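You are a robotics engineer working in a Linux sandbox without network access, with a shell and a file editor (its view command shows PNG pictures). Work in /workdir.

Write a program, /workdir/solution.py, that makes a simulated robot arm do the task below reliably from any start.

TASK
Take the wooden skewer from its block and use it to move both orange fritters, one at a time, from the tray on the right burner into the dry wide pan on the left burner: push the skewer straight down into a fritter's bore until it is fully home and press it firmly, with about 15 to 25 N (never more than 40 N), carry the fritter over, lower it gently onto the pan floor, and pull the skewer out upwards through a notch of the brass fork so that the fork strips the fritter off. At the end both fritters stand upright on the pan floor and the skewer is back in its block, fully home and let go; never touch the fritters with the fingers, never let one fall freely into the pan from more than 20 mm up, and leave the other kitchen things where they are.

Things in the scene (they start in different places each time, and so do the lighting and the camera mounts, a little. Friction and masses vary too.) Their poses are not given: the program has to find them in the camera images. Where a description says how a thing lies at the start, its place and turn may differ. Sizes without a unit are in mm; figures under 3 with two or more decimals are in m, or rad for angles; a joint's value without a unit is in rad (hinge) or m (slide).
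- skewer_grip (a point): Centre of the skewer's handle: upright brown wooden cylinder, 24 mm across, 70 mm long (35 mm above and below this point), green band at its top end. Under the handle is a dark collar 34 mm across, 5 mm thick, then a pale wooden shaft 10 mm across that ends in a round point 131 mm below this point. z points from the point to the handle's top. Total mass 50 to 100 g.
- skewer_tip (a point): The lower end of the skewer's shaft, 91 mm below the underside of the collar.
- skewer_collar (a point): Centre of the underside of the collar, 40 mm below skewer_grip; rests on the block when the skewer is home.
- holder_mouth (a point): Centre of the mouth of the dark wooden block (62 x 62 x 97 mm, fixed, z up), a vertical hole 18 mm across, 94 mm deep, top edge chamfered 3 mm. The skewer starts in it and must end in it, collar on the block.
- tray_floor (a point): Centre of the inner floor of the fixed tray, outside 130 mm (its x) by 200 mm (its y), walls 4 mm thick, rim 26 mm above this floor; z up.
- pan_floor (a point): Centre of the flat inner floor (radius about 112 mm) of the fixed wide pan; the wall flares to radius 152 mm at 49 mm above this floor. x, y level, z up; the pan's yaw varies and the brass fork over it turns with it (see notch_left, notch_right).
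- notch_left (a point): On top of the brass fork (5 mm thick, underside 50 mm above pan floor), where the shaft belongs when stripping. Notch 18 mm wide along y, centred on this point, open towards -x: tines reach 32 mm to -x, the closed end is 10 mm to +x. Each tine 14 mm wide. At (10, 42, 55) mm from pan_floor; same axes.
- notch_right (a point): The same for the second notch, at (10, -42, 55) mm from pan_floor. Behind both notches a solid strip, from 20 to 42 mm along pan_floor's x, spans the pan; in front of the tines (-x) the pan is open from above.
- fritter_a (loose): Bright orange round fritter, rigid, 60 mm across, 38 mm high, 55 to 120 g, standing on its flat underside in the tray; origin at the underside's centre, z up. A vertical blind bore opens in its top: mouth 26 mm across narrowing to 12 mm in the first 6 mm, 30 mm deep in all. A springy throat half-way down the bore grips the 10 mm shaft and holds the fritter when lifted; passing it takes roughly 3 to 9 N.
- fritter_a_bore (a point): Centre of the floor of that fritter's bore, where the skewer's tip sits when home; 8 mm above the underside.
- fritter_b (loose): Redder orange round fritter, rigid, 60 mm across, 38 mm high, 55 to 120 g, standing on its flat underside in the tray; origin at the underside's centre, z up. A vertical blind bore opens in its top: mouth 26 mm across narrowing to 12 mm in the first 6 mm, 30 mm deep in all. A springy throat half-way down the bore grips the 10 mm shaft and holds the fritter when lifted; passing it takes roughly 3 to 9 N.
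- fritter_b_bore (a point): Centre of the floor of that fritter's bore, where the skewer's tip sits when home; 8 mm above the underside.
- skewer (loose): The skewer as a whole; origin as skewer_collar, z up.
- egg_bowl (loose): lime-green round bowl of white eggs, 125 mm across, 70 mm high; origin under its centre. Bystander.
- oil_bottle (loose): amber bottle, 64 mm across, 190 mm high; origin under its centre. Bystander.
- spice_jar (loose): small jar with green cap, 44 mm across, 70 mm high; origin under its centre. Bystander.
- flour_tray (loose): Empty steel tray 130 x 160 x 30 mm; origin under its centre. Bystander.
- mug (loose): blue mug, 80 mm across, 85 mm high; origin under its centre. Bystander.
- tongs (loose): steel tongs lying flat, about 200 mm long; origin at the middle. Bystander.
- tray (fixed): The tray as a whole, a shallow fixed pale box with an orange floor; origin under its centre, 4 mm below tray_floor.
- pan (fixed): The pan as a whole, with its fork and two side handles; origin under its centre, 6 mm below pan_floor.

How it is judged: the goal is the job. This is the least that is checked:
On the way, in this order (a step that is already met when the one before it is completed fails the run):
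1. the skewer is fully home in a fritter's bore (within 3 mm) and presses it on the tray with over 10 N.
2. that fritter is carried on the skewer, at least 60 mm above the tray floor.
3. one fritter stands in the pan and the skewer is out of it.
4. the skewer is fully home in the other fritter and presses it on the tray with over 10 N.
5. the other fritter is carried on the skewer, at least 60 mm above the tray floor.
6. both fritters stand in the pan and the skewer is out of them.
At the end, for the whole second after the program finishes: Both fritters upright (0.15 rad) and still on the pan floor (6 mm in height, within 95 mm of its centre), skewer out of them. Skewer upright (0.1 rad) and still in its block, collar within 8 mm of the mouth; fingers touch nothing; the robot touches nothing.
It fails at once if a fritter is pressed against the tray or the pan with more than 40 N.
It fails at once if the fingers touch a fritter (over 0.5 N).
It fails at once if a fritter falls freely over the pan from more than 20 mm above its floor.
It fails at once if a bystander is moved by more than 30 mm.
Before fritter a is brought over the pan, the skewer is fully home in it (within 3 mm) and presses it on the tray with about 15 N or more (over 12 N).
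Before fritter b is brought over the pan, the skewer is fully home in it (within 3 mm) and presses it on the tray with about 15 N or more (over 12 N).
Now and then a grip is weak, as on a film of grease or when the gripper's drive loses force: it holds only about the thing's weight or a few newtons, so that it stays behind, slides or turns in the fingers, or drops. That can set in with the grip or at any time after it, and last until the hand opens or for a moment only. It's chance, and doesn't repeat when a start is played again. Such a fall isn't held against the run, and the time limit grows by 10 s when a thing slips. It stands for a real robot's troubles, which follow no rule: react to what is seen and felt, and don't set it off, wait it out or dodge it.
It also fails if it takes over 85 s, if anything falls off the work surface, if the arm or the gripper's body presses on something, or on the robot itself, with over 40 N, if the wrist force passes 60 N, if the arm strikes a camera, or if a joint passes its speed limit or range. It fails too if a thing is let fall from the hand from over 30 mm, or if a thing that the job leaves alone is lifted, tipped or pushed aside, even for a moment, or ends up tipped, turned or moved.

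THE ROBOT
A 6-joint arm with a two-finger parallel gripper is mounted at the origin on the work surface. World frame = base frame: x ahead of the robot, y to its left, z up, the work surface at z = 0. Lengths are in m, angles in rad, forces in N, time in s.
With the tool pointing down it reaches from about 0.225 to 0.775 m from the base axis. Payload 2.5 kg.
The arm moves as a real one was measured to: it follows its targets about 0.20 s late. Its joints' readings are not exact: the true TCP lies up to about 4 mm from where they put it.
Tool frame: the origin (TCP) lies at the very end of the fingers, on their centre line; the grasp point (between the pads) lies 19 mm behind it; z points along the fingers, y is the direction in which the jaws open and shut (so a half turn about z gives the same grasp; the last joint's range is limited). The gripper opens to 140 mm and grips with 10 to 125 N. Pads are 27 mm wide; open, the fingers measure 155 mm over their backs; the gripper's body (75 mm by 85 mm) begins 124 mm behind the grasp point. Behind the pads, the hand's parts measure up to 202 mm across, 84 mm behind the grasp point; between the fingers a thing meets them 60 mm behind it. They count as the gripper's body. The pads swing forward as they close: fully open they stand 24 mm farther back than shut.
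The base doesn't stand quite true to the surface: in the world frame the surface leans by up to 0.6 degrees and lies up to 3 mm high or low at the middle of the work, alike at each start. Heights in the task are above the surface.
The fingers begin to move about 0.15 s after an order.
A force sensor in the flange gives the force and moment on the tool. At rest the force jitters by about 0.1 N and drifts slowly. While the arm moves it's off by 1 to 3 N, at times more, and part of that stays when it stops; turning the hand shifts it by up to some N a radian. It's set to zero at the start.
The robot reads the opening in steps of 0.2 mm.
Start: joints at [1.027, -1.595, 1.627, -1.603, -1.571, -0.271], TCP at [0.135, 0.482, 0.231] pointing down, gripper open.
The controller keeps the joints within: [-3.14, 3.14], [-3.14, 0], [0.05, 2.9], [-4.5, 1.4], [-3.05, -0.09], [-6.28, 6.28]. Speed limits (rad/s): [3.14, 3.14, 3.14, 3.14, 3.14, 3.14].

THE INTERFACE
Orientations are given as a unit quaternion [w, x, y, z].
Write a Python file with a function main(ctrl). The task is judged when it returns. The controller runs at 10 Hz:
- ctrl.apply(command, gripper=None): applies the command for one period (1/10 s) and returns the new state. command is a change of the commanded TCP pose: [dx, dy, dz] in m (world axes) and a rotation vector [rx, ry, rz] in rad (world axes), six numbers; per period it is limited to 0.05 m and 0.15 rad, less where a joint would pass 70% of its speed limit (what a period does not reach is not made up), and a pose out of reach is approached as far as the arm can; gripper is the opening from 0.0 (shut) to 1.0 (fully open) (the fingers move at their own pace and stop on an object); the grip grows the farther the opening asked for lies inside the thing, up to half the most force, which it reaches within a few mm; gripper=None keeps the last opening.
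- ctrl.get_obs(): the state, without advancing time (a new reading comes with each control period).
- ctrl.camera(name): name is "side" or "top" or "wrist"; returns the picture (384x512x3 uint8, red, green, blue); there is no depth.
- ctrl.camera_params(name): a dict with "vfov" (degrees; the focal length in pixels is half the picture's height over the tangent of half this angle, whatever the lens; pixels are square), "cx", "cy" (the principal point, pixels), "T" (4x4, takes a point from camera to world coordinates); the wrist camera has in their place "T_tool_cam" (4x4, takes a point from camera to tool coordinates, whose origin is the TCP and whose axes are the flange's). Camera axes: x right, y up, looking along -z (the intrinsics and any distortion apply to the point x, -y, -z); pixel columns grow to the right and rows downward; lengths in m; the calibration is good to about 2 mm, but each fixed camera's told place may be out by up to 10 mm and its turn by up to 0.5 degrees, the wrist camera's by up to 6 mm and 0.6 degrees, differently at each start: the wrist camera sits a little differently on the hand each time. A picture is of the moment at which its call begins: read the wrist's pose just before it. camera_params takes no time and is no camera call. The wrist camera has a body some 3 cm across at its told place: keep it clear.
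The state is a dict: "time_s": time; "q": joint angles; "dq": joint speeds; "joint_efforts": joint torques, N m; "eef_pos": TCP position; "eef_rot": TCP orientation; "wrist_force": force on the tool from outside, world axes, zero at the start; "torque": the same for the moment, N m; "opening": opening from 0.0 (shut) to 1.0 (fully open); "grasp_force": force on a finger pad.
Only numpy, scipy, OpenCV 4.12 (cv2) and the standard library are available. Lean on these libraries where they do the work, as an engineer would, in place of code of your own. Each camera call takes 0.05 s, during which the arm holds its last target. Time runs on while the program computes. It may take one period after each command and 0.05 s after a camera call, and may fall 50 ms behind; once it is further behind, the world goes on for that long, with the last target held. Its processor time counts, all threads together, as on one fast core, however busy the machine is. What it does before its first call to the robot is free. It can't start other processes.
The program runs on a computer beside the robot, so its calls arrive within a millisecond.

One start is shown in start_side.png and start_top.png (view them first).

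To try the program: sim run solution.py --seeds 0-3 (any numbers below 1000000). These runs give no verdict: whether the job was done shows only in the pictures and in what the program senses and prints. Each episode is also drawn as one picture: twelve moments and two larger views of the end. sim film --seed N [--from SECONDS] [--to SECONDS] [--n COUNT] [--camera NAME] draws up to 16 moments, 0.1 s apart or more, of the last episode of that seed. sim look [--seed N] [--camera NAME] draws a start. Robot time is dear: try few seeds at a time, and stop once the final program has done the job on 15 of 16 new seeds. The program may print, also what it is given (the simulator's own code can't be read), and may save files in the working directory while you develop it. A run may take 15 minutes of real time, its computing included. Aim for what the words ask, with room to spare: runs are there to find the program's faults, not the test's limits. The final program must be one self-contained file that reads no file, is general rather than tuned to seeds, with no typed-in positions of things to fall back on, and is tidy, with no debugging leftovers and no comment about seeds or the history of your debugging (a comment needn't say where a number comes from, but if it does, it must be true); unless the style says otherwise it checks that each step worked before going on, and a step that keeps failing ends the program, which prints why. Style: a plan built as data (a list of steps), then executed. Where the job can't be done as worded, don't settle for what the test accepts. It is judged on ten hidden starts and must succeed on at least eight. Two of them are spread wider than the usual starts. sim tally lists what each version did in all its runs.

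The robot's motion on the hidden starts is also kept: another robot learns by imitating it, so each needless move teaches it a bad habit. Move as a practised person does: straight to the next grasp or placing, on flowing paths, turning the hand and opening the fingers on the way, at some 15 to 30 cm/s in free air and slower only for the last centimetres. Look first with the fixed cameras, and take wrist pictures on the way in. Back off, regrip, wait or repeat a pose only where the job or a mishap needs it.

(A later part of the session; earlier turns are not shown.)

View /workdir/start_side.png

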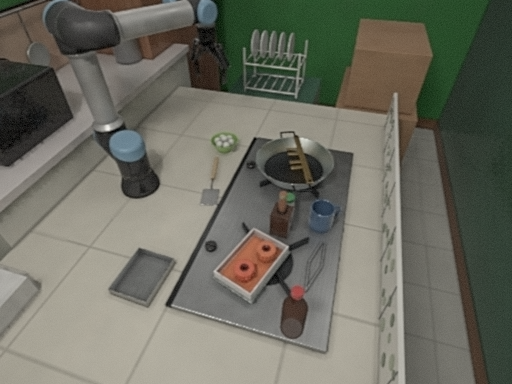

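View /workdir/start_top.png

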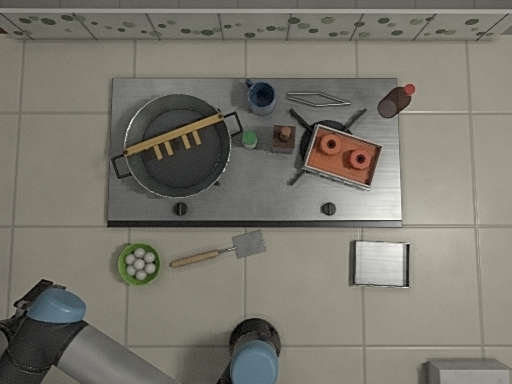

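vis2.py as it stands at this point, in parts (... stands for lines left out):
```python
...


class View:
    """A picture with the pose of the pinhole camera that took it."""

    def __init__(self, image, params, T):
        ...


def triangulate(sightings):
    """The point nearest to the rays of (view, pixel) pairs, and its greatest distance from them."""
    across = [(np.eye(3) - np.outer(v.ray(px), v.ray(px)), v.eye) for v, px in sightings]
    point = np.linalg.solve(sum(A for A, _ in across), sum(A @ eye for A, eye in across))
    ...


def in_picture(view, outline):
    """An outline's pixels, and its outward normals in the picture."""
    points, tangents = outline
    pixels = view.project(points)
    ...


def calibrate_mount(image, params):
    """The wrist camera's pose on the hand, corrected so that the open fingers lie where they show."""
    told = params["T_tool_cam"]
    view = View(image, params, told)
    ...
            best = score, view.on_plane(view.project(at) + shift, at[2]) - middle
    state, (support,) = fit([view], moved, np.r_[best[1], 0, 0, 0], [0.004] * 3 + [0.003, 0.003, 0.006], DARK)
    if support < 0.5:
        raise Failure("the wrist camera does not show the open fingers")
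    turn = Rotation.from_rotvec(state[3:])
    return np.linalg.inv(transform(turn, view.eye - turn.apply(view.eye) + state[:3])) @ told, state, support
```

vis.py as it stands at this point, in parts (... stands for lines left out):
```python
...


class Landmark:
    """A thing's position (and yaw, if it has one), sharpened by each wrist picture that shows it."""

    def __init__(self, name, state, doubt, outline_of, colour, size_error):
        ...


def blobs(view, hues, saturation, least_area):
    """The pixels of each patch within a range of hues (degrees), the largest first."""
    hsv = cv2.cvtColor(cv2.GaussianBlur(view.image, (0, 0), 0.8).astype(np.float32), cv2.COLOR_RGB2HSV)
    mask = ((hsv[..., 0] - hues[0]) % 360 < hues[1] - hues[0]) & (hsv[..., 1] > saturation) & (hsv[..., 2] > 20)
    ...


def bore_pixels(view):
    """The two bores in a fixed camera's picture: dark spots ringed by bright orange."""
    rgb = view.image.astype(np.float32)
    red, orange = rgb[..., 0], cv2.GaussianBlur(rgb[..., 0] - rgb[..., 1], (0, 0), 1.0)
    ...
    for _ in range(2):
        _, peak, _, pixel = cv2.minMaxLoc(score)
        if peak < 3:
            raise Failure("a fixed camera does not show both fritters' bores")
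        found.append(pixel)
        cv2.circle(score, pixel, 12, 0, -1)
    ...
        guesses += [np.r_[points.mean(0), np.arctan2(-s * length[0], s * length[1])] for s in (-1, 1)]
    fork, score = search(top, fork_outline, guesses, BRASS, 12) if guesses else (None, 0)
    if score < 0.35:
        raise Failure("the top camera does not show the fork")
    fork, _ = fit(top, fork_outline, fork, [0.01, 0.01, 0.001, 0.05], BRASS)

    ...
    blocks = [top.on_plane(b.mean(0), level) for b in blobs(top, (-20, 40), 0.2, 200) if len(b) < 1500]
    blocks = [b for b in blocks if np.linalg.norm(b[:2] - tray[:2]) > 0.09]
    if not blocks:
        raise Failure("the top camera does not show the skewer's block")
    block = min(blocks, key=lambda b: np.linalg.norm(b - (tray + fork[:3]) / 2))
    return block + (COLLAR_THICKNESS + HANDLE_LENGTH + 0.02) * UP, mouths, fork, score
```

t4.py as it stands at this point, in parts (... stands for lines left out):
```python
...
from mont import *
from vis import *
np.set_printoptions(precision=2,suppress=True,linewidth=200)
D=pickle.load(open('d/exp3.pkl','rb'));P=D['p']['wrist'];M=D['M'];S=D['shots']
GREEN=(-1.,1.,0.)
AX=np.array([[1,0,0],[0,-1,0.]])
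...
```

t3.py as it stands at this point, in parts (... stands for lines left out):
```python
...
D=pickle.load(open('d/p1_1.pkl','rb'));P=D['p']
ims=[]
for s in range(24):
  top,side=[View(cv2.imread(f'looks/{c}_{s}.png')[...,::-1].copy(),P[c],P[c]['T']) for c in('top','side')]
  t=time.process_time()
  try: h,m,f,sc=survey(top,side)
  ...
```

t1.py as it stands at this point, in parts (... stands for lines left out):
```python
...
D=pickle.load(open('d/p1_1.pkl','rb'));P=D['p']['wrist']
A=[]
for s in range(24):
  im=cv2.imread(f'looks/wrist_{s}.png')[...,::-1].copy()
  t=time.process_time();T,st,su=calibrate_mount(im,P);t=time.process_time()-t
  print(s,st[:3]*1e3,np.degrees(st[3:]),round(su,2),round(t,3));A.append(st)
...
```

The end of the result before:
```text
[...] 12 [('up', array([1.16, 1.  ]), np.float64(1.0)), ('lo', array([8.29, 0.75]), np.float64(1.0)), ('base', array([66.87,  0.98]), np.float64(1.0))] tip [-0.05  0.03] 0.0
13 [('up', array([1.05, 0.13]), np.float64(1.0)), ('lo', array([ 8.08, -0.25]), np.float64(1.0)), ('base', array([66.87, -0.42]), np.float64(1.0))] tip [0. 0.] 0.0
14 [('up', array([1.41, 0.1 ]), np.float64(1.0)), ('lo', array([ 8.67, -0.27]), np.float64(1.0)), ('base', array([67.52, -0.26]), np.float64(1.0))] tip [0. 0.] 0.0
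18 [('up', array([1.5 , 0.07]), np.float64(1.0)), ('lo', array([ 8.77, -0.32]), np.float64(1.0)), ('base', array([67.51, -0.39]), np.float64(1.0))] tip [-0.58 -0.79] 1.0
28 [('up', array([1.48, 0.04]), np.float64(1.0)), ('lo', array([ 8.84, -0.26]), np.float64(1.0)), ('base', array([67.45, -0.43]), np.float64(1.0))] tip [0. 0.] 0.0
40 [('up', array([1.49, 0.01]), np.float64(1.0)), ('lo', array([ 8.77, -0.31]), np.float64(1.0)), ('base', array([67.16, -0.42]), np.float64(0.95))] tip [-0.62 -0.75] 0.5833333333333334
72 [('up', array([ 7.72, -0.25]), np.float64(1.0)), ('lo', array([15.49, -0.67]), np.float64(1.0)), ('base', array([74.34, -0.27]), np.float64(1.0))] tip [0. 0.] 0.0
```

```bash
cd /workdir; cat > solution.py <<'E'
"""Move two fritters from the tray into the pan with the skewer, and put the skewer back.

The fixed cameras give rough places; the wrist camera sharpens them on the way in and watches how
the skewer sits in the fingers; contacts are made by feel. PLAN, at the end, lists the steps.
"""
from collections import deque, namedtuple

import cv2
import numpy as np
from scipy.optimize import least_squares
from scipy.spatial.transform import Rotation

# Sizes (m).
FULL_OPENING, PAD_SETBACK, PAD_HALF_WIDTH, PAD_THICKNESS = 0.140, 0.024, 0.013, 0.0066
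SKEWER_LENGTH, SHAFT_LENGTH, HANDLE_RADIUS = 0.166, 0.091, 0.012
BAND_EDGES, HANDLE_FOOT = (0.0015, 0.0087), 0.0675  # below the handle's top, as they show in pictures
FRITTER_HEIGHT, FRITTER_RADIUS, BORE_DEPTH, MOUTH_RADIUS = 0.038, 0.030, 0.030, 0.0137
FORK_TOP, FORK_THICKNESS, NOTCH_Y, TINE_REACH = 0.055, 0.005, 0.042, 0.032
BLOCK_HEIGHT, BURNER_HEIGHT = 0.097, 0.030
TIP_OVER_BASE = FRITTER_HEIGHT - BORE_DEPTH

# Motion (m, m/s, rad/s, s).
PERIOD = 0.1
TRAVEL, LIFT, NEAR, CLOSE_IN, TURN_RATE = 0.28, 0.18, 0.07, 0.03, 0.8
GRIP_DEPTH = 0.062  # fingertips below the handle's top
PINCH_DEPTH = 0.025  # middle of the pads' contact with the handle, behind the fingertips
OPEN, SHUT = 0.058 / FULL_OPENING, 0.012 / FULL_OPENING
FLOOR_GAP = 0.005  # under a fritter on its way beneath the fork

# Forces (N) and stiffnesses (N/m).
PRESS_FORCE, TOUCH_FORCE, FIRM_GRIP = 20.0, 2.5, 30.0
ARM_STIFFNESS, CONTACT_STIFFNESS = 12e3, 20e3

# Mixes of red, green and blue in which a thing is brighter than what surrounds it.
WOOD, BRASS, GREEN = (1.0, -0.3, -0.7), (-0.3, 1.3, -1.0), (-1.0, 1.0, 0.0)
HOLLOW, DARK = (-0.8, -0.2, 0.0), (-0.3, -0.7, 0.0)

UP = np.array([0.0, 0.0, 1.0])
HAND_DOWN = Rotation.from_rotvec([np.pi, 0, 0])  # the wrist camera on the far side of the hand
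ATTEMPTS = 4


class Failure(Exception):
    """A step did not work; it may be tried again."""


class Slip(Failure):
    """The skewer must be gripped anew."""


class Lost(Exception):
    """The job cannot go on."""


# ---------------------------------------------------------------------------------------- geometry

def unit(v):
    return v / np.maximum(np.linalg.norm(v, axis=-1, keepdims=True), 1e-12)


def limited(v, length):
    return v * min(1.0, length / max(np.linalg.norm(v), 1e-12))


def at_height(point, z):
    return np.array([point[0], point[1], z])


def yawed(angle):
    c, s = np.cos(angle), np.sin(angle)
    return np.array([[c, -s, 0], [s, c, 0], [0, 0, 1]])


def transform(turn, position):
    T = np.eye(4)
    T[:3, :3], T[:3, 3] = turn, position
    return T


class View:
    """A picture with the pose of the pinhole camera that took it."""

    def __init__(self, image, params, T):
        self.image = cv2.GaussianBlur(image.astype(np.float32), (0, 0), 0.7)
        self.focal = image.shape[0] / 2 / np.tan(np.radians(params["vfov"]) / 2)
        self.centre = np.array([params["cx"], params["cy"]])
        self.turn, self.eye = T[:3, :3], T[:3, 3]

    def project(self, points):
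        c = (points - self.eye) @ self.turn
        return self.centre + self.focal * c[..., :2] * [1, -1] / np.maximum(-c[..., 2:], 1e-3)

    def ray(self, pixels):
        xy = (np.asarray(pixels, float) - self.centre) * [1, -1] / self.focal
        return unit(np.concatenate([xy, -np.ones_like(xy[..., :1])], -1) @ self.turn.T)

    def on_plane(self, pixels, z):
        d = self.ray(pixels)
        return self.eye + d * (z - self.eye[2]) / d[..., 2:]

    def shows(self, pixels):
        return np.all((pixels >= 5) & (pixels < np.array(self.image.shape[1::-1]) - 5), -1)

    def sample(self, pixels, colours):
        """The picture at rows of pixels, each row in its own colour mix."""
        rgb = cv2.remap(self.image, np.float32(pixels), None, cv2.INTER_LINEAR, borderMode=cv2.BORDER_REPLICATE)
        return (rgb @ np.float32(colours)[:, :, None])[..., 0]


def triangulate(sightings):
    """The point nearest to the rays of (view, pixel) pairs, and its greatest distance from them."""
    rays = [(np.eye(3) - np.outer(view.ray(pixel), view.ray(pixel)), view.eye) for view, pixel in sightings]
    point = np.linalg.solve(sum(across for across, _ in rays), sum(across @ eye for across, eye in rays))
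    return point, max(np.linalg.norm(across @ (point - eye)) for across, eye in rays)


# ---------------------------------------------------------------------------------------- outlines

# Points on a thing's edge, the direction of the edge there (with the thing on its left as the camera
# sees it), and the colour mix in which the edge shows.
Outline = namedtuple("Outline", "points tangents colours")


def join(*outlines):
    return Outline(*(np.vstack(part) for part in zip(*outlines)))


def placed(outline, turn, position):
    return Outline(position + outline.points @ turn.T, outline.tangents @ turn.T, outline.colours)


def polyline(corners, spacing, colour):
    sides = []
    for a, b in zip(np.array(corners[:-1]), np.array(corners[1:])):
        count = max(round(np.linalg.norm(b - a) / spacing), 4)
        sides.append((np.linspace(a, b, count + 2)[1:-1], [unit(b - a)] * count, [colour] * count))
    return join(*sides)


def arc(radius, z, half_angle, count, colour):
    """A level arc about the z axis, centred on +x and seen from above."""
    a = half_angle * (np.arange(count) * 2 + 1 - count) / count
    return Outline(np.c_[radius * np.cos(a), radius * np.sin(a), np.full(count, z)],
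                   np.c_[-np.sin(a), np.cos(a), np.zeros(count)], np.array([colour] * count))


def open_pad(side):
    """The end of a fully open finger as the wrist camera sees it, about the point between the tips."""
    x, face = PAD_HALF_WIDTH, side * FULL_OPENING / 2
    back = face + side * PAD_THICKNESS
    corners = [(x, back, -0.03), (x, back, 0), (x, face, 0), (-x, face, 0), (-x, face, -0.03)]
    return polyline(corners[::side], 0.0015, DARK)


def fork_top():
    """The middle of the fork from above, about the point midway between the two notch points."""
    front = [(0.010, 0.11, 0)]
    for y in np.add.outer([NOTCH_Y, -NOTCH_Y], [0.016, -0.016]).ravel():
        front += [(0.010, y + 0.007, 0), (-TINE_REACH, y + 0.007, 0),
                  (-TINE_REACH, y - 0.007, 0), (0.010, y - 0.007, 0)]
    return join(polyline(front + [(0.010, -0.11, 0)], 0.006, BRASS),
                polyline([(0.032, -0.11, 0), (0.032, 0.11, 0)], 0.008, BRASS))


PADS = join(open_pad(-1), open_pad(1))
FORK = fork_top()
HANDLE_TOP = arc(HANDLE_RADIUS, 0, np.pi, 40, WOOD)
MOUTH = arc(MOUTH_RADIUS, 0, np.pi, 40, HOLLOW)
HELD_HANDLE = join(arc(HANDLE_RADIUS, -BAND_EDGES[0], 0.9, 14, -np.array(GREEN)),
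                   arc(HANDLE_RADIUS, -BAND_EDGES[1], 0.9, 14, GREEN),
                   arc(HANDLE_RADIUS, -HANDLE_FOOT, 0.9, 20, WOOD))
HELD_MOUTH = arc(MOUTH_RADIUS, BORE_DEPTH - SKEWER_LENGTH, 1.3, 20, HOLLOW)


def pads_outline(state, view):
    return placed(PADS, yawed(state[3]), state[:3])


def handle_outline(state, view):
    return placed(HANDLE_TOP, np.eye(3), state)


def mouth_outline(state, view):
    return placed(MOUTH, np.eye(3), state)


def fork_outline(state, view):
    """The fork at (x, y, z, yaw). Where a side face shows, its lower edge is the outline."""
    points, tangents, colours = placed(FORK, yawed(state[3]), state[:3])
    sight = view.eye - points
    side_shows = tangents[:, 1] * sight[:, 0] > tangents[:, 0] * sight[:, 1]
    return Outline(points - np.outer(side_shows, FORK_THICKNESS * UP), tangents, colours)


def skewer_in_hand(hold):
    """The skewer's axes (z towards its top) and its top, in the tool frame.

    A hold is the axis's x and y between the pads, the top's z, and the axis's slopes in x and y.
    """
    x, y, z, dx, dy = hold
    up = -unit(np.array([dx, dy, 1.0]))
    front = unit(np.array([1.0, 0.0, -dx]))
    left = [up[1] * front[2], up[2] * front[0] - up[0] * front[2], -up[1] * front[0]]
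    return np.array([front, left, up]).T, np.array([x + dx * (z + PINCH_DEPTH), y + dy * (z + PINCH_DEPTH), z])


def held_outline(hold, view):
    return placed(HELD_HANDLE, *skewer_in_hand(hold))


# ------------------------------------------------------------------------------------------ vision

def in_picture(view, outline):
    """An outline's pixels, and its outward normals in the picture."""
    pixels = view.project(outline.points)
    return pixels, unit(view.project(outline.points + 1e-4 * outline.tangents) - pixels)[:, ::-1] * [-1, 1]


def best_shift(view, outline, radius):
    """The shift in the picture that lays most of an outline on edges, and a score of at most 1."""
    outline = Outline(*(part[::max(len(part) // 20, 1)] for part in outline))
    pixels, normals = (np.float32(a) for a in in_picture(view, outline))
    shifts = np.mgrid[-radius:radius + 1, -radius:radius + 1].reshape(2, -1).T.astype(np.float32)
    inner, outer = (view.sample((pixels + d * normals)[:, None] + shifts, outline.colours) for d in (-1.5, 1.5))
    score = np.tanh((inner - outer) / 20).mean(0)
    return shifts[score.argmax()], score.max()


def search(view, outline_of, guesses, radius):
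    """The best of some states (position first), each moved level to where it fits best, and its score."""
    shifts, scores = zip(*(best_shift(view, outline_of(guess, view), radius) for guess in guesses))
    guess, shift = guesses[np.argmax(scores)], shifts[np.argmax(scores)]
    return np.r_[view.on_plane(view.project(guess[:3]) + shift, guess[2]), guess[3:]], max(scores)


def find_edges(view, outline, reach):
    """The steepest edge across each outline point: its pixel, its normal, and whether it is clear."""
    pixels, normals = in_picture(view, outline)
    offsets = np.arange(-reach - 1, reach + 1.25, 0.5)
    profile = view.sample(pixels[:, None] + offsets[:, None] * normals[:, None], outline.colours)
    fall = profile[:, :-2] - profile[:, 2:]
    k = fall[:, 1:-1].argmax(1) + 1
    before, peak, after = (fall[np.arange(len(k)), k + i] for i in (-1, 0, 1))
    fine = np.clip(0.25 * (after - before) / np.maximum(2 * peak - before - after, 1e-3), -0.25, 0.25)
    clear = (peak > 2.5) & (peak >= np.maximum(before, after)) & view.shows(pixels)
    return pixels + (offsets[k + 1] + fine)[:, None] * normals, normals, clear


def fit(view, outline_of, guess, spread):
    """Fit outline_of(state, view) to the edges near a guess that is good to about `spread`.

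    Returns the state, and the share of the outline within the picture that lies on an edge.
    """
    def outline(x):
        return outline_of(guess + spread * x, view)

    def misses(x):
        return np.sum((view.project(outline(x).points) - pixels) * normals, 1)

    x = np.zeros(len(guess))
    for reach in (4, 2):
        pixels, normals, clear = find_edges(view, outline(x), reach)
        x = least_squares(lambda x: np.r_[misses(x)[clear], x], x, loss="soft_l1", f_scale=0.5,
                          max_nfev=8, ftol=1e-3).x
    return guess + spread * x, np.sum(clear & (np.abs(misses(x)) < 1.2)) / max(view.shows(pixels).sum(), 1)


def calibrate_mount(image, params):
    """The wrist camera's pose on the hand, corrected so that the open fingers lie where they show."""
    view = View(image, params, params["T_tool_cam"])
    guess, _ = search(view, pads_outline, [np.array([0, 0, dz - PAD_SETBACK, 0]) for dz in (-0.004, 0, 0.004)], 22)
    state, support = fit(view, pads_outline, guess, np.array([0.004, 0.004, 0.004, 0.006]))
    if support < 0.5:
        raise Failure("the wrist camera does not show the open fingers")
    turn = yawed(-state[3])
    return transform(turn, -PAD_SETBACK * UP - turn @ state[:3]) @ params["T_tool_cam"]


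def follow_hold(view, hold):
    """How the skewer sits in the fingers now, given how it sat before; None if it does not show."""
    spread = np.array([0.0001, 0.0003, 0.01, 0.05, 0.003])
    found, support = fit(view, held_outline, hold, spread)
    if support < 0.8:
        guesses = [np.r_[hold[:2], z, slope, hold[4]]
                   for z in np.arange(-0.072, -0.004, 0.003) for slope in np.arange(-0.24, 0.25, 0.06)]
        guess = max(guesses, key=lambda g: best_shift(view, held_outline(g, view), 0)[1])
        found, support = max((found, support), fit(view, held_outline, guess, spread), key=lambda f: f[1])
    return found if support > 0.65 else None


def shows_fritter(view, centre):
    """Whether there is a patch of a fritter's colour about a point."""
    pixel = view.project(centre)
    size = int(2.4 * FRITTER_RADIUS * view.focal / np.linalg.norm(centre - view.eye))
    if not view.shows(pixel):
        return False
    red, green, _ = cv2.split(cv2.getRectSubPix(view.image, (size, size), tuple(pixel)))
    return np.mean(red - green > 0.2 * (red + green) + 4) > 0.03


class Landmark:
    """A thing's position (and yaw, if it has one), sharpened by each wrist picture that shows it."""

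    def __init__(self, outline_of, state, doubt, size_error):
        self.outline_of, self.size_error = outline_of, size_error
        self.state, self.cov = np.array(state, float), np.diag(np.square(doubt))
        self.seen = False

    @property
    def position(self):
        return self.state[:3]

    def observe(self, view):
        """Kalman update: a picture gives the direction closely, and the distance by apparent size."""
        if view.shows(view.project(self.outline_of(self.state, view).points)).mean() < 0.8:
            return
        distance, along = np.linalg.norm(self.position - view.eye), unit(self.position - view.eye)
        cov = self.cov + np.eye(3) * 0.0007 ** 2
        depth_variance = along @ cov @ along
        radius = np.clip(4 + 2 * np.sqrt(np.trace(cov) - depth_variance) * view.focal / distance, 6, 32)
        depths = np.sqrt(depth_variance) * (np.arange(-2, 3) if depth_variance > 0.01 ** 2 else np.zeros(1))
        guesses = [np.r_[self.position + depth * along, self.state[3:]] for depth in depths]
        guess, _ = search(view, self.outline_of, guesses, int(radius))
        state, support = fit(view, self.outline_of, guess, np.array([0.01, 0.01, 0.02, 0.05])[:len(guess)])
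        along = unit(state[:3] - view.eye)
        noise = np.eye(3) * 0.0005 ** 2 + np.outer(along, along) * (self.size_error * distance) ** 2
        surprise, weight = state[:3] - self.position, np.linalg.inv(cov + noise)
        if support > 0.7 and surprise @ weight @ surprise < 30:
            self.state = np.r_[self.position + cov @ weight @ surprise, state[3:]]
            self.cov = cov - cov @ weight @ cov
            self.seen = True


def blobs(view, hues, saturation, least_area):
    """The pixels of each patch within a range of hues (degrees), the largest first."""
    hue, sat, value = cv2.split(cv2.cvtColor(view.image, cv2.COLOR_RGB2HSV))
    mask = np.uint8(((hue - hues[0]) % 360 < hues[1] - hues[0]) & (sat > saturation) & (value > 20))
    contours, _ = cv2.findContours(mask, cv2.RETR_EXTERNAL, cv2.CHAIN_APPROX_NONE)
    contours = sorted((c for c in contours if cv2.contourArea(c) >= least_area), key=cv2.contourArea, reverse=True)
    return [cv2.findNonZero(cv2.drawContours(np.zeros_like(mask), [c], 0, 1, -1))[:, 0] for c in contours]


def bore_pixels(view):
    """The two bores in a fixed camera's picture: dark spots ringed by bright orange."""
    red, green, _ = cv2.split(cv2.GaussianBlur(view.image, (0, 0), 0.7))
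    ring = cv2.circle(np.zeros((13, 13), np.uint8), (6, 6), 6, 1)
    pit = cv2.erode(red, ring) - cv2.GaussianBlur(red, (0, 0), 1.2)
    score = cv2.GaussianBlur(np.maximum(pit, 0) * (cv2.erode(red - green, ring) > 15), (0, 0), 1.5)
    found = []
    for _ in range(2):
        _, peak, _, pixel = cv2.minMaxLoc(score)
        if peak < 3:
            raise Failure("a fixed camera does not show both fritters' bores")
        found.append(pixel)
        cv2.circle(score, pixel, 12, 0, -1)
    return found


def rough_mouths(top, side):
    """The bores' mouths; of the two ways to pair the sightings, the one that puts them level."""
    above, beside = bore_pixels(top), bore_pixels(side)
    pairings = [[triangulate([(top, a), (side, b)]) for a, b in zip(above, order)]
                for order in (beside, beside[::-1])]
    best = min(pairings, key=lambda p: abs(p[0][0][2] - p[1][0][2]) + p[0][1] + p[1][1])
    return [point for point, _ in best]


def rough_fork(top, level):
    guesses = []
    for blob in blobs(top, (25, 62), 0.27, 250)[:4]:
        points = top.on_plane(blob, level)
        length = np.linalg.eigh(np.cov(points[:, :2].T))[1][:, 1]
        guesses += [np.r_[points.mean(0), np.arctan2(-s * length[0], s * length[1])] for s in (-1, 1)]
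    fork, score = search(top, fork_outline, guesses, 12) if guesses else (None, 0)
    if score < 0.35:
        raise Failure("the top camera does not show the fork")
    return fit(top, fork_outline, fork, np.array([0.01, 0.01, 0.001, 0.05]))[0]


def rough_handle(top, tray, fork):
    """The handle's top: over the brown patch that is nearest to midway between tray and pan."""
    level = tray[2] - BURNER_HEIGHT + BLOCK_HEIGHT
    blocks = [top.on_plane(blob.mean(0), level) for blob in blobs(top, (-20, 40), 0.2, 200) if len(blob) < 1500]
    blocks = [block for block in blocks if np.linalg.norm(block[:2] - tray[:2]) > 0.09]
    if not blocks:
        raise Failure("the top camera does not show the skewer's block")
    block = min(blocks, key=lambda b: np.linalg.norm(b - (tray + fork[:3]) / 2))
    return block + (SKEWER_LENGTH - SHAFT_LENGTH) * UP


# ------------------------------------------------------------------------------------------ motion

class Arm:
    """Steers a point of the tool. The command is a running mean of aims, which rounds all corners."""

    def __init__(self, ctrl):
        self.ctrl, self.obs = ctrl, ctrl.get_obs()
        self.tcp, self.rotation = np.array(self.obs["eef_pos"]), self.actual_rotation
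        self.point = np.zeros(3)
        self.aims, self.turns = deque([self.tcp] * 3, 3), deque([self.rotation] * 3, 3)
        self.facing, self.opening = HAND_DOWN, OPEN

    @property
    def actual_rotation(self):
        return Rotation.from_quat(self.obs["eef_rot"], scalar_first=True)

    @property
    def actual(self):
        return self.obs["eef_pos"] + self.actual_rotation.apply(self.point)

    @property
    def aim(self):
        return self.aims[-1]

    @property
    def force(self):
        return np.array(self.obs["wrist_force"])

    @property
    def gap(self):
        return self.obs["opening"] * FULL_OPENING

    def steer_by(self, point):
        """Choose the steered point, in the tool frame, without moving the hand."""
        shift = self.rotation.apply(point - self.point)
        self.aims, self.point = deque([aim + shift for aim in self.aims], 3), point

    def step(self, goal=None, speed=0.0):
        """One period on the way to a goal; returns whether the aim has reached it."""
        way = np.zeros(3) if goal is None else goal - self.aim
        self.aims.append(self.aim + limited(way, speed * PERIOD))
        to_turn = (self.facing * self.turns[-1].inv()).as_rotvec()
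        self.turns.append(Rotation.from_rotvec(limited(to_turn, TURN_RATE * PERIOD)) * self.turns[-1])
        rotation = Rotation.concatenate(list(self.turns)).mean()
        tcp = np.mean(self.aims, 0) - rotation.apply(self.point)
        self.obs = self.ctrl.apply(np.r_[tcp - self.tcp, (rotation * self.rotation.inv()).as_rotvec()], self.opening)
        self.tcp, self.rotation = tcp, rotation
        return np.linalg.norm(way) <= speed * PERIOD

    def aim_at(self, point):
        """Make a point the next command, without rounding."""
        self.aims.extend([point] * 3)

    def wait(self, condition, periods):
        for _ in range(periods):
            if condition():
                return True
            self.step()
        return condition()

    def touch_down(self, lowest, free_force):
        """Creep down until something is felt. The command's short lead bounds the contact force."""
        while self.force[2] - free_force < TOUCH_FORCE:
            if self.actual[2] < lowest:
                return False
            self.aim_at(at_height(self.aim, min(self.aim[2], self.actual[2] - 0.0017)))
            self.step()
        self.aim_at(at_height(self.aim, self.actual[2]))
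        return True

    def press_down(self, lowest, free_force):
        """Go down to a steady PRESS_FORCE, never commanding further than that force takes."""
        steady, trim = 0, 0.0
        for _ in range(60):
            lack = PRESS_FORCE - (self.force[2] - free_force)
            steady = steady + 1 if abs(lack) < 3.5 else 0
            if steady == 3 or self.actual[2] < lowest:
                break
            if lack < 8:
                trim += 0.1 * lack / ARM_STIFFNESS
            lead = PRESS_FORCE / ARM_STIFFNESS + lack / CONTACT_STIFFNESS + trim
            self.aim_at(at_height(self.aim, self.actual[2] - lead))
            self.step()
        return steady == 3


# ----------------------------------------------------------------------------------------- the job

class Job:
    """What is known of the scene, and the steps of the plan. While the skewer is held, its tip is steered."""

    def __init__(self, ctrl):
        self.ctrl, self.arm = ctrl, Arm(ctrl)
        self.lens, self.mount = ctrl.camera_params("wrist"), None
        self.handle, self.mouths, self.fork = None, [], None
        self.hold = None  # how the skewer sits in the fingers
        self.slipped = False  # it has moved in this grip
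        self.had_mishap = False  # heights are then less sure, and are felt for from further up
        self.home = None  # the tip's place in the block
        self.seat = None  # the tip's place where the skewer last stood
        self.free_force = 0.0  # the vertical force reading before a contact
        self.picture = None

    # Looking and moving

    def look(self, marks=()):
        """Take a wrist picture, follow the held skewer in it, and sharpen the landmarks."""
        pose = transform(self.arm.actual_rotation.as_matrix(), self.arm.obs["eef_pos"])
        self.picture = self.ctrl.camera("wrist")
        if self.hold is not None:
            hold = follow_hold(View(self.picture, self.lens, self.mount), self.hold)
            if hold is not None and (abs(hold[2] - self.hold[2]) > 0.002 or abs(hold[3] - self.hold[3]) > 0.015):
                self.slipped = self.had_mishap = True
                self.set_hold(hold)
        view = View(self.picture, self.lens, pose @ self.mount)
        for mark in marks:
            mark.observe(view)
        return view

    def set_hold(self, hold):
        """Steer by the tip, and lean the hand against any marked lean of the skewer."""
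        axes, top = skewer_in_hand(hold)
        self.hold = hold
        self.arm.steer_by(top - SKEWER_LENGTH * axes[:, 2])
        lean = np.arctan(hold[3]) if abs(hold[3]) > 0.025 else 0.0
        self.arm.facing = HAND_DOWN * Rotation.from_rotvec([0, -lean, 0])

    def open_hand(self):
        self.hold, self.arm.opening = None, OPEN
        self.arm.steer_by(np.zeros(3))
        if not self.arm.wait(lambda: self.arm.gap > 0.04, 10):
            raise Lost("the fingers do not open")

    @property
    def grip_in_doubt(self):
        return self.slipped or self.arm.obs["grasp_force"] < FIRM_GRIP

    @property
    def margin(self):
        """How far short of an expected contact the feeling for it begins."""
        return 0.008 if self.had_mishap else 0.002

    def go(self, goal, speed, marks=None, guard=None, firm=False, until=None):
        """Head for goal(), which may shift on the way, and return as soon as the aim is there.

        marks: landmarks to look at on the way; None takes no pictures.
        guard: a change of force at which to stop and fail.
        firm: stop and ask for a new grip if this one gives way.
        until: a condition to wait for at the goal.
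        """
        arm, free = self.arm, self.arm.force
        for count in range(1, 120):
            arrived = arm.step(goal(), speed)
            if self.hold is not None and arm.gap < 1.4 * HANDLE_RADIUS:
                raise Slip("the skewer has left the fingers")
            if guard and np.linalg.norm(arm.force - free) > guard:
                arm.aim_at(arm.actual + 0.002 * unit(arm.force - free))
                raise Failure("something is in the way")
            if marks is not None and count % 3 == 0:
                self.look(marks)
            if firm and self.grip_in_doubt:
                raise Slip("the grip has given way")
            if arrived and (until is None or until()):
                return
        raise Lost("the arm does not get to its goal")

    def within(self, distance):
        return lambda: np.linalg.norm(self.arm.actual - self.arm.aim) < distance

    def above(self, z):
        return lambda: self.arm.actual[2] > z

    @property
    def cruise(self):
        """The tip's height in travel: a carried fritter clears the block, the tallest thing on the way."""
        return self.home[2] + SHAFT_LENGTH + TIP_OVER_BASE + 0.028

    def in_pan(self, n, x, height):
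        """The tip's place with fritter n at x from its notch and a height above the pan floor."""
        offset = [x, (NOTCH_Y, -NOTCH_Y)[n], TIP_OVER_BASE + height - FORK_TOP]
        return self.fork.position + yawed(self.fork.state[3]) @ offset

    def before_tines(self, n, height):
        return self.in_pan(n, -(TINE_REACH + FRITTER_RADIUS + 0.009), height)

    # Gripping

    def grip_handle(self, foot):
        """Come down on the standing skewer, whose tip is at foot(), and close the fingers."""
        arm, handle = self.arm, self.handle

        def place():
            top, tip = handle.position, foot()
            return np.array([0.8 * top[0] + 0.2 * tip[0], tip[1], top[2] - GRIP_DEPTH])

        if arm.aim[2] > handle.position[2] - 0.02:
            self.go(lambda: place() + 0.04 * UP, LIFT, [handle], guard=15)
        self.go(place, 0.12, guard=15, until=self.within(0.006))
        arm.opening = SHUT
        firm = arm.wait(lambda: arm.obs["grasp_force"] > FIRM_GRIP, 7)
        self.seat = foot()
        if abs(arm.gap - 2 * HANDLE_RADIUS) > 0.004:
            raise Slip("the fingers have not closed on the handle")
        if not firm:
            raise Slip("the grip is weak")

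        to_tool = arm.actual_rotation.inv()
        top, axis = to_tool.apply(handle.position - arm.actual), to_tool.apply(self.seat - handle.position)
        slope = axis[0] / axis[2]
        guess = np.array([top[0] - slope * (top[2] + PINCH_DEPTH), 0, top[2], slope, 0])
        view = View(self.ctrl.camera("wrist"), self.lens, self.mount)
        spread = np.array([0.003, 0.001, 0.0001, 0.02, 0.005])
        hold, support = max((fit(view, held_outline, guess + [dx, 0, 0, 0, 0], spread) for dx in (-0.0015, 0.0015)),
                            key=lambda f: f[1])
        if support < 0.65:
            raise Slip("the handle does not show between the fingers")
        self.set_hold(hold)
        self.seat, self.slipped = arm.actual, False

    def regrip(self):
        """Stand the skewer where it last stood, let go, find its handle and grip it again."""
        arm = self.arm
        self.had_mishap = True
        if self.hold is not None and arm.gap > 1.4 * HANDLE_RADIUS:
            arm.aim_at(arm.actual)
            self.look()
            if arm.actual[2] > self.seat[2] + 0.004:
                self.go(lambda: at_height(self.seat, min(self.seat[2] + 0.008, arm.aim[2])), NEAR, [], guard=14)
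                arm.touch_down(self.seat[2] - 0.003, arm.force[2])
        self.open_hand()
        arm.facing, seat = HAND_DOWN, self.seat
        self.handle = Landmark(handle_outline, seat + SKEWER_LENGTH * UP, [0.007, 0.007, 0.003], 0.02)
        arm.wait(lambda: arm.gap > 0.055, 3)
        self.look([self.handle])
        if not self.handle.seen:
            over = self.handle.position + 0.03 * UP
            self.go(lambda: at_height(arm.aim, max(over[2], arm.aim[2])), LIFT)
            self.go(lambda: over, LIFT, [self.handle], until=self.within(0.003))
            self.look([self.handle])
        if not self.handle.seen:
            raise Lost("the skewer has fallen and no longer stands where it can be gripped")
        self.grip_handle(lambda: seat)

    # Steps

    def survey(self):
        """Find the things roughly with the fixed cameras, and calibrate the wrist camera."""
        params = [self.ctrl.camera_params(name) for name in ("top", "side")]
        top, side = (View(self.ctrl.camera(name), p, p["T"]) for name, p in zip(("top", "side"), params))
        self.mount = calibrate_mount(self.ctrl.camera("wrist"), self.lens)
        mouths = rough_mouths(top, side)
        tray = np.mean(mouths, 0) - FRITTER_HEIGHT * UP
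        fork = rough_fork(top, tray[2] + FORK_TOP)
        handle = rough_handle(top, tray, fork)
        mouths.sort(key=lambda mouth: np.linalg.norm(mouth - fork[:3]))
        self.handle = Landmark(handle_outline, handle, [0.012, 0.012, 0.02], 0.02)
        self.mouths = [Landmark(mouth_outline, mouth, [0.008, 0.008, 0.009], 0.02) for mouth in mouths]
        self.fork = Landmark(fork_outline, fork, [0.009, 0.009, 0.012], 0.008)

    def reach_skewer(self):
        """Go over the handle. The fixed cameras' error found there holds for the other things too."""
        rough = self.handle.position
        self.go(lambda: self.handle.position + 0.05 * UP, TRAVEL, [self.handle])
        if not self.handle.seen:
            self.arm.wait(self.within(0.003), 8)
            self.look([self.handle])
        if not self.handle.seen:
            raise Failure("the wrist camera does not show the handle")
        for mark in self.mouths + [self.fork]:
            mark.state[:3] += self.handle.position - rough

    def take_skewer(self):
        if self.hold is None:
            self.grip_handle(lambda: self.handle.position - SKEWER_LENGTH * UP)
        self.home = self.seat

    def draw_skewer(self):
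        top = at_height(self.home, self.cruise)
        self.go(lambda: top, LIFT, [], guard=15, firm=True, until=self.above(self.home[2] + SHAFT_LENGTH))

    def find_bore(self, n):
        """Bring the tip to just above fritter n's bore."""
        arm, mouth = self.arm, self.mouths[n]
        self.go(lambda: at_height(arm.aim, max(arm.aim[2], self.cruise - 0.01)), LIFT)
        self.go(lambda: at_height(mouth.position, self.cruise - 0.01), TRAVEL, [mouth])
        self.look([mouth])
        if not mouth.seen:
            raise Failure("the wrist camera does not show the bore")
        self.go(lambda: mouth.position + 0.01 * UP, 0.12, [mouth])

    def enter_bore(self, n):
        """Push the skewer straight down the bore, to just short of its floor."""
        arm, mouth = self.arm, self.mouths[n].position
        self.go(lambda: mouth + 0.002 * UP, CLOSE_IN, [], guard=8)
        self.free_force = arm.force[2]
        self.seat = mouth - BORE_DEPTH * UP
        try:
            self.go(lambda: self.seat + self.margin * UP, CLOSE_IN, guard=13, until=self.within(0.005))
        except Slip:
            raise
        except Failure:
            if arm.actual[2] > mouth[2] - 0.6 * BORE_DEPTH:
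                self.mouths[n].cov += np.diag([0.005, 0.005, 0.001]) ** 2
                raise

    def press(self, n):
        """Press the skewer home."""
        arm, floor = self.arm, self.mouths[n].position[2] - BORE_DEPTH
        pressed = arm.press_down(floor - 0.008, self.free_force)
        self.look()
        if self.grip_in_doubt:
            raise Slip("the grip has given way under the pressure")
        if not pressed or arm.actual[2] > floor + self.margin + 0.003:
            raise Failure("the skewer did not go home in the bore")
        self.seat = arm.actual

    def lift_fritter(self, n):
        top = at_height(self.seat, self.cruise)
        self.go(lambda: top, LIFT, [], firm=True, until=self.above(self.cruise - 0.05))
        self.look()
        if self.grip_in_doubt:
            raise Slip("the grip has given way")
        view = View(self.picture, self.lens, self.mount)
        if best_shift(view, placed(HELD_MOUTH, *skewer_in_hand(self.hold)), 4)[1] < 0.5:
            self.mouths[n].cov += np.diag([0.008, 0.008, 0.001]) ** 2
            raise Failure("the fritter has not come up with the skewer")

    def carry(self, n):
        """Carry the fritter over, and down into the open part of the pan."""
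        self.go(lambda: at_height(self.before_tines(n, 0), self.cruise), TRAVEL, [self.fork])
        self.look([self.fork])
        if not self.fork.seen:
            raise Failure("the wrist camera does not show the fork")
        self.go(lambda: self.before_tines(n, 0.025), 0.14, [self.fork], guard=8)

    def slide_under(self, n):
        """Take the fritter under the fork, with the shaft going into its notch."""
        arm = self.arm
        if self.had_mishap:
            self.go(lambda: self.before_tines(n, self.margin), NEAR, [], guard=8)
            if not arm.touch_down(self.before_tines(n, -0.012)[2], arm.force[2]):
                raise Failure("the pan floor is not where it should be")
            self.fork.state[2] += arm.actual[2] - self.before_tines(n, 0)[2]
        self.go(lambda: self.before_tines(n, FLOOR_GAP), NEAR, [], until=self.within(0.012))
        try:
            self.go(lambda: self.in_pan(n, 0, FLOOR_GAP), NEAR, [], guard=7, until=self.within(0.008))
        except Failure:
            self.had_mishap = True
            raise
        self.seat = self.in_pan(n, 0, 0)

    def set_down(self, n):
        if self.arm.actual[2] > self.seat[2] + 0.001 or self.slipped:
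            if not self.arm.touch_down(self.seat[2] - 0.008, self.arm.force[2]) and not self.grip_in_doubt:
                raise Failure("the fritter does not meet the pan floor")
        if self.grip_in_doubt:
            raise Slip("the grip has given way")
        self.seat = self.arm.actual

    def strip(self, n):
        """Pull the skewer up through the notch; the fork holds the fritter back."""
        arm, seat = self.arm, self.seat
        self.go(lambda: seat + 0.032 * UP, NEAR, [], guard=25, firm=True)
        try:
            self.go(lambda: at_height(seat, self.cruise), LIFT, [], firm=True,
                    until=self.above(self.fork.position[2]))
        except Slip:
            if arm.actual[2] < seat[2] + 0.035 or arm.gap < 1.4 * HANDLE_RADIUS:
                raise
            self.go(lambda: at_height(seat, self.cruise), LIFT, [], until=self.above(self.fork.position[2]))
        if not shows_fritter(self.look(), seat + BORE_DEPTH * UP):
            raise Lost("the fritter does not show under the fork")

    def stow_skewer(self):
        """Put the skewer back in its block until the collar rests on it."""
        arm, mouth = self.arm, self.home + SHAFT_LENGTH * UP
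        self.go(lambda: at_height(arm.aim, max(arm.aim[2], self.cruise)), LIFT)
        self.go(lambda: at_height(mouth, self.cruise), TRAVEL, [])
        self.go(lambda: mouth + 0.012 * UP, NEAR, [], until=self.within(0.02))
        self.seat = self.home
        self.go(lambda: mouth - 0.012 * UP, 0.05, guard=8)
        free_force = arm.force[2]
        self.go(lambda: self.home + 0.02 * UP, 0.12, [], guard=12)
        self.go(lambda: self.home + self.margin * UP, 0.05, guard=12, until=self.within(0.004))
        arm.touch_down(self.home[2] - 0.005, free_force)

    def let_go(self):
        """Open the fingers, draw back, and see that the skewer stands home."""
        arm, top = self.arm, self.home + SKEWER_LENGTH * UP
        self.open_hand()
        self.handle = Landmark(handle_outline, top, [0.003, 0.003, 0.003], 0.02)
        clear = at_height(arm.aim, top[2] + 0.025)
        self.go(lambda: clear, LIFT, [self.handle], until=self.within(0.005))
        if not self.handle.seen or abs(self.handle.position[2] - top[2]) > 0.006:
            raise Lost("the skewer does not show at home in its block")


# A step that fails is taken again from `back` steps earlier; one that slips, after a new grip.
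Step = namedtuple("Step", "name action args back", defaults=((), 0))


def fritter_steps(n):
    which = ("first", "second")[n]
    return [Step(f"find the {which} fritter's bore", Job.find_bore, (n,)),
            Step(f"enter the {which} fritter's bore", Job.enter_bore, (n,), back=1),
            Step(f"press the skewer home in the {which} fritter", Job.press, (n,), back=2),
            Step(f"lift the {which} fritter", Job.lift_fritter, (n,), back=3),
            Step(f"carry the {which} fritter to the pan", Job.carry, (n,)),
            Step(f"take the {which} fritter under the fork", Job.slide_under, (n,)),
            Step(f"set the {which} fritter down", Job.set_down, (n,)),
            Step(f"strip the {which} fritter off", Job.strip, (n,))]


PLAN = [Step("survey the scene", Job.survey),
        Step("reach for the skewer", Job.reach_skewer),
        Step("grip the skewer", Job.take_skewer),
        Step("draw the skewer from its block", Job.draw_skewer),
        *fritter_steps(0),
        *fritter_steps(1),
        Step("put the skewer back", Job.stow_skewer),
        Step("let go of the skewer", Job.let_go)]


def main(ctrl):
    cv2.setNumThreads(1)
    job, failures = Job(ctrl), [0] * len(PLAN)
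    index, needs_grip = 0, False
    while index < len(PLAN):
        step = PLAN[index]
        try:
            if needs_grip:
                job.regrip()
                needs_grip = False
            step.action(job, *step.args)
            index += 1
        except (Failure, Lost) as trouble:
            failures[index] += 1
            if isinstance(trouble, Lost) or failures[index] == ATTEMPTS:
                print(f"Stopped: could not {step.name}: {trouble}.")
                return
            print(f"Trying again to {step.name}: {trouble}.")
            needs_grip = needs_grip or isinstance(trouble, Slip)
            index -= 0 if needs_grip else step.back
    print("Done: both fritters are in the pan and the skewer is back in its block.")
E
cat > devtail.py <<'E'

# ---- development wrapper
import pickle, time, os, builtins
_main=main
INJECT=None
class Rec:
    def __init__(s,c): s.c=c; s.log=[]; s.shots=[]; s.tag=''; s.o=None; s.cmd=None; s.job=None; s.msgs=[]
    def get_obs(s):
        s.o=s.c.get_obs()
        if s.cmd is None: s.cmd=np.array(s.o['eef_pos'])
        return s.o
    def apply(s,c,g=None):
        if INJECT: g=INJECT(s,g)
        s.o=s.c.apply(c,g); s.cmd=s.cmd+c[:3]; s.log.append((s.tag,s.cmd,s.o,g)); return s.o
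    def camera(s,n):
        im=s.c.camera(n); s.shots.append((s.tag,n,s.o,im,None if s.job is None else s.job.hold)); return im
    def camera_params(s,n): return s.c.camera_params(n)
def main(ctrl):
    np.set_printoptions(precision=1,suppress=True,linewidth=200)
    r=Rec(ctrl); out=[]
    def wrap(st):
        def f(job,*a):
            r.job=job; r.tag=st.action.__name__+''.join(map(str,a)); i0=len(r.log); f0=job.arm.force; seat0=job.seat
            try: st.action(job,*a)
            finally:
                F=[l[2]['wrist_force']-f0 for l in r.log[i0:]] or [np.zeros(3)]
                n=st.action.__name__; x=''
                if n=='take_skewer' and job.hold is not None: x=' hold%s'%(job.hold*1e3)
                if n in('press','set_down','stow_skewer'): x=' dz%.1f'%((job.arm.actual[2]-(job.home if n=='stow_skewer' else seat0)[2])*1e3)
                if n=='press': x+=' F%.1f'%(job.arm.force[2]-job.free_force)
                out.append('%s@%.1f(%.0f)%s'%(r.tag,r.o['time_s'],np.linalg.norm(F,axis=1).max(),x)); r.tag+='+'
        return st._replace(action=f)
    PLAN[:]=[wrap(s) for s in PLAN]
    global print
    def print(*a): builtins.print('%.1f'%r.o['time_s'],*a)
    try: _main(r)
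    finally:
        builtins.print(' '.join(out))
        g=[(round(l[2]['time_s'],1),round(l[2]['grasp_force'],1)) for k,l in enumerate(r.log) if k>6 and all(m[3]<.2 for m in r.log[k-4:k+1]) and l[2]['grasp_force']<40]
        if g: builtins.print('weak',g[:12],len(g))
        P={n:ctrl.camera_params(n) for n in('top','side','wrist')}
        fn='d/r_%d.pkl'%(time.time()*1000%1e8); builtins.print(fn)
        pickle.dump(dict(log=r.log,shots=r.shots,p=P,M=r.job.mount),open(fn,'wb'))
E
cat > t5.py <<'E'
import pickle,time
from solution import *
np.set_printoptions(precision=2,suppress=True,linewidth=200)
D=pickle.load(open('d/exp3.pkl','rb'));P=D['p'];M=D['M'];S=D['shots']
h=np.array([0,0,-.062,0,0])
for i in (13,14,18,21,24,28,36,37,38,40,53):
  t=time.process_time();v=View(S[i][2],P['wrist'],M);h=follow_hold(v,h);t=time.process_time()-t
  o=S[i][1];w=View(S[i][2],P['wrist'],transform(Rotation.from_quat(o['eef_rot'],scalar_first=True).as_matrix(),o['eef_pos'])@M)
  print(i,h*1e3,round(t,3),best_shift(v,placed(HELD_MOUTH,*skewer_in_hand(h)),4),shows_fritter(w,np.array([.564,.258,.09])))
for s in range(24):
  top,side=[View(cv2.imread(f'looks/{c}_{s}.png')[...,::-1].copy(),P[c],P[c]['T']) for c in('top','side')]
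  t=time.process_time();m=rough_mouths(top,side);tr=np.mean(m,0)-.038*UP;f=rough_fork(top,tr[2]+.055);hh=rough_handle(top,tr,f)
  calibrate_mount(cv2.imread(f'looks/wrist_{s}.png')[...,::-1].copy(),P['wrist'])
  print(s,hh,f,round(time.process_time()-t,3))
E
python3 t5.py
```

```text
13 [ -0.    -0.11 -62.76  -2.04  -1.5 ] 0.022 (array([ 3., -3.], dtype=float32), np.float32(0.21938224)) False
14 [  0.    -0.16 -55.76  -0.81  -2.18] 0.064 (array([4., 1.], dtype=float32), np.float32(0.23924878)) False
18 [  0.    -0.17 -55.64  -0.14  -2.26] 0.015 (array([ 4., -4.], dtype=float32), np.float32(0.33492026)) False
21 [ -0.    -0.17 -56.06  -7.43  -2.99] 0.021 (array([1., 1.], dtype=float32), np.float32(0.99961007)) False
24 [ -0.    -0.21 -55.57  -0.55  -4.13] 0.019 (array([2., 0.], dtype=float32), np.float32(0.9992963)) False
28 [ -0.    -0.22 -55.64  -0.56  -4.31] 0.015 (array([2., 0.], dtype=float32), np.float32(0.9994028)) False
36 [ -0.    -0.23 -55.79  -4.78  -4.48] 0.017 (array([-3.,  3.], dtype=float32), np.float32(0.29341927)) False
37 [ -0.01  -0.23 -55.59  -1.17  -4.5 ] 0.017 (array([ 4., -4.], dtype=float32), np.float32(0.5630201)) True
38 [ -0.01  -0.28 -55.55  -0.84  -4.99] 0.017 (array([4., 0.], dtype=float32), np.float32(0.19534716)) True
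40 [ -0.01  -0.25 -55.6   -0.57  -4.91] 0.015 (array([-4.,  1.], dtype=float32), np.float32(0.06803031)) True
53 [ -0.01  -0.24 -55.69  -2.02  -5.26] 0.015 (array([1., 1.], dtype=float32), np.float32(0.99889505)) False
0 [ 0.49 -0.01  0.18] [ 0.58  0.25  0.09 -0.36] 0.186
1 [ 0.54 -0.02  0.16] [0.56 0.28 0.08 0.4 ] 0.111
2 [ 0.56 -0.02  0.19] [ 0.62  0.21  0.1  -0.32] 0.133
3 [ 0.49 -0.05  0.2 ] [0.57 0.21 0.11 0.07] 0.108
4 [ 0.44 -0.03  0.19] [ 0.59  0.23  0.1  -0.32] 0.112
5 [ 0.56 -0.04  0.15] [ 0.6   0.28  0.07 -0.14] 0.108
6 [ 0.43 -0.01  0.16] [ 0.57  0.25  0.07 -0.09] 0.115
7 [ 0.42 -0.03  0.2 ] [ 0.58  0.24  0.11 -0.22] 0.115
8 [0.47 0.06 0.15] [0.58 0.29 0.07 0.22] 0.116
9 [0.46 0.03 0.17] [0.58 0.25 0.08 0.27] 0.111
10 [0.49 0.   0.17] [ 0.63  0.24  0.09 -0.29] 0.11
11 [0.56 0.   0.18] [ 0.54  0.23  0.09 -0.34] 0.095
12 [0.47 0.01 0.16] [ 0.56  0.28  0.07 -0.24] 0.063
13 [0.44 0.01 0.16] [ 0.6   0.27  0.08 -0.16] 0.063
14 [ 0.58 -0.04  0.18] [0.62 0.25 0.09 0.29] 0.12
15 [0.44 0.01 0.19] [ 0.6   0.24  0.1  -0.36] 0.112
16 [ 0.43 -0.    0.2 ] [ 0.55  0.22  0.11 -0.07] 0.11
17 [0.41 0.04 0.21] [ 0.6   0.21  0.13 -0.1 ] 0.11
18 [0.62 0.   0.21] [ 0.59  0.23  0.12 -0.34] 0.109
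19 [0.49 0.   0.13] [ 0.57  0.29  0.04 -0.33] 0.107
20 [ 0.58 -0.01  0.15] [0.58 0.27 0.06 0.04] 0.109
21 [0.54 0.01 0.14] [ 0.58  0.28  0.05 -0.29] 0.108
22 [ 0.5  -0.05  0.16] [0.57 0.23 0.07 0.16] 0.117
23 [ 0.43 -0.03  0.18] [ 0.61  0.25  0.09 -0.31] 0.111
```

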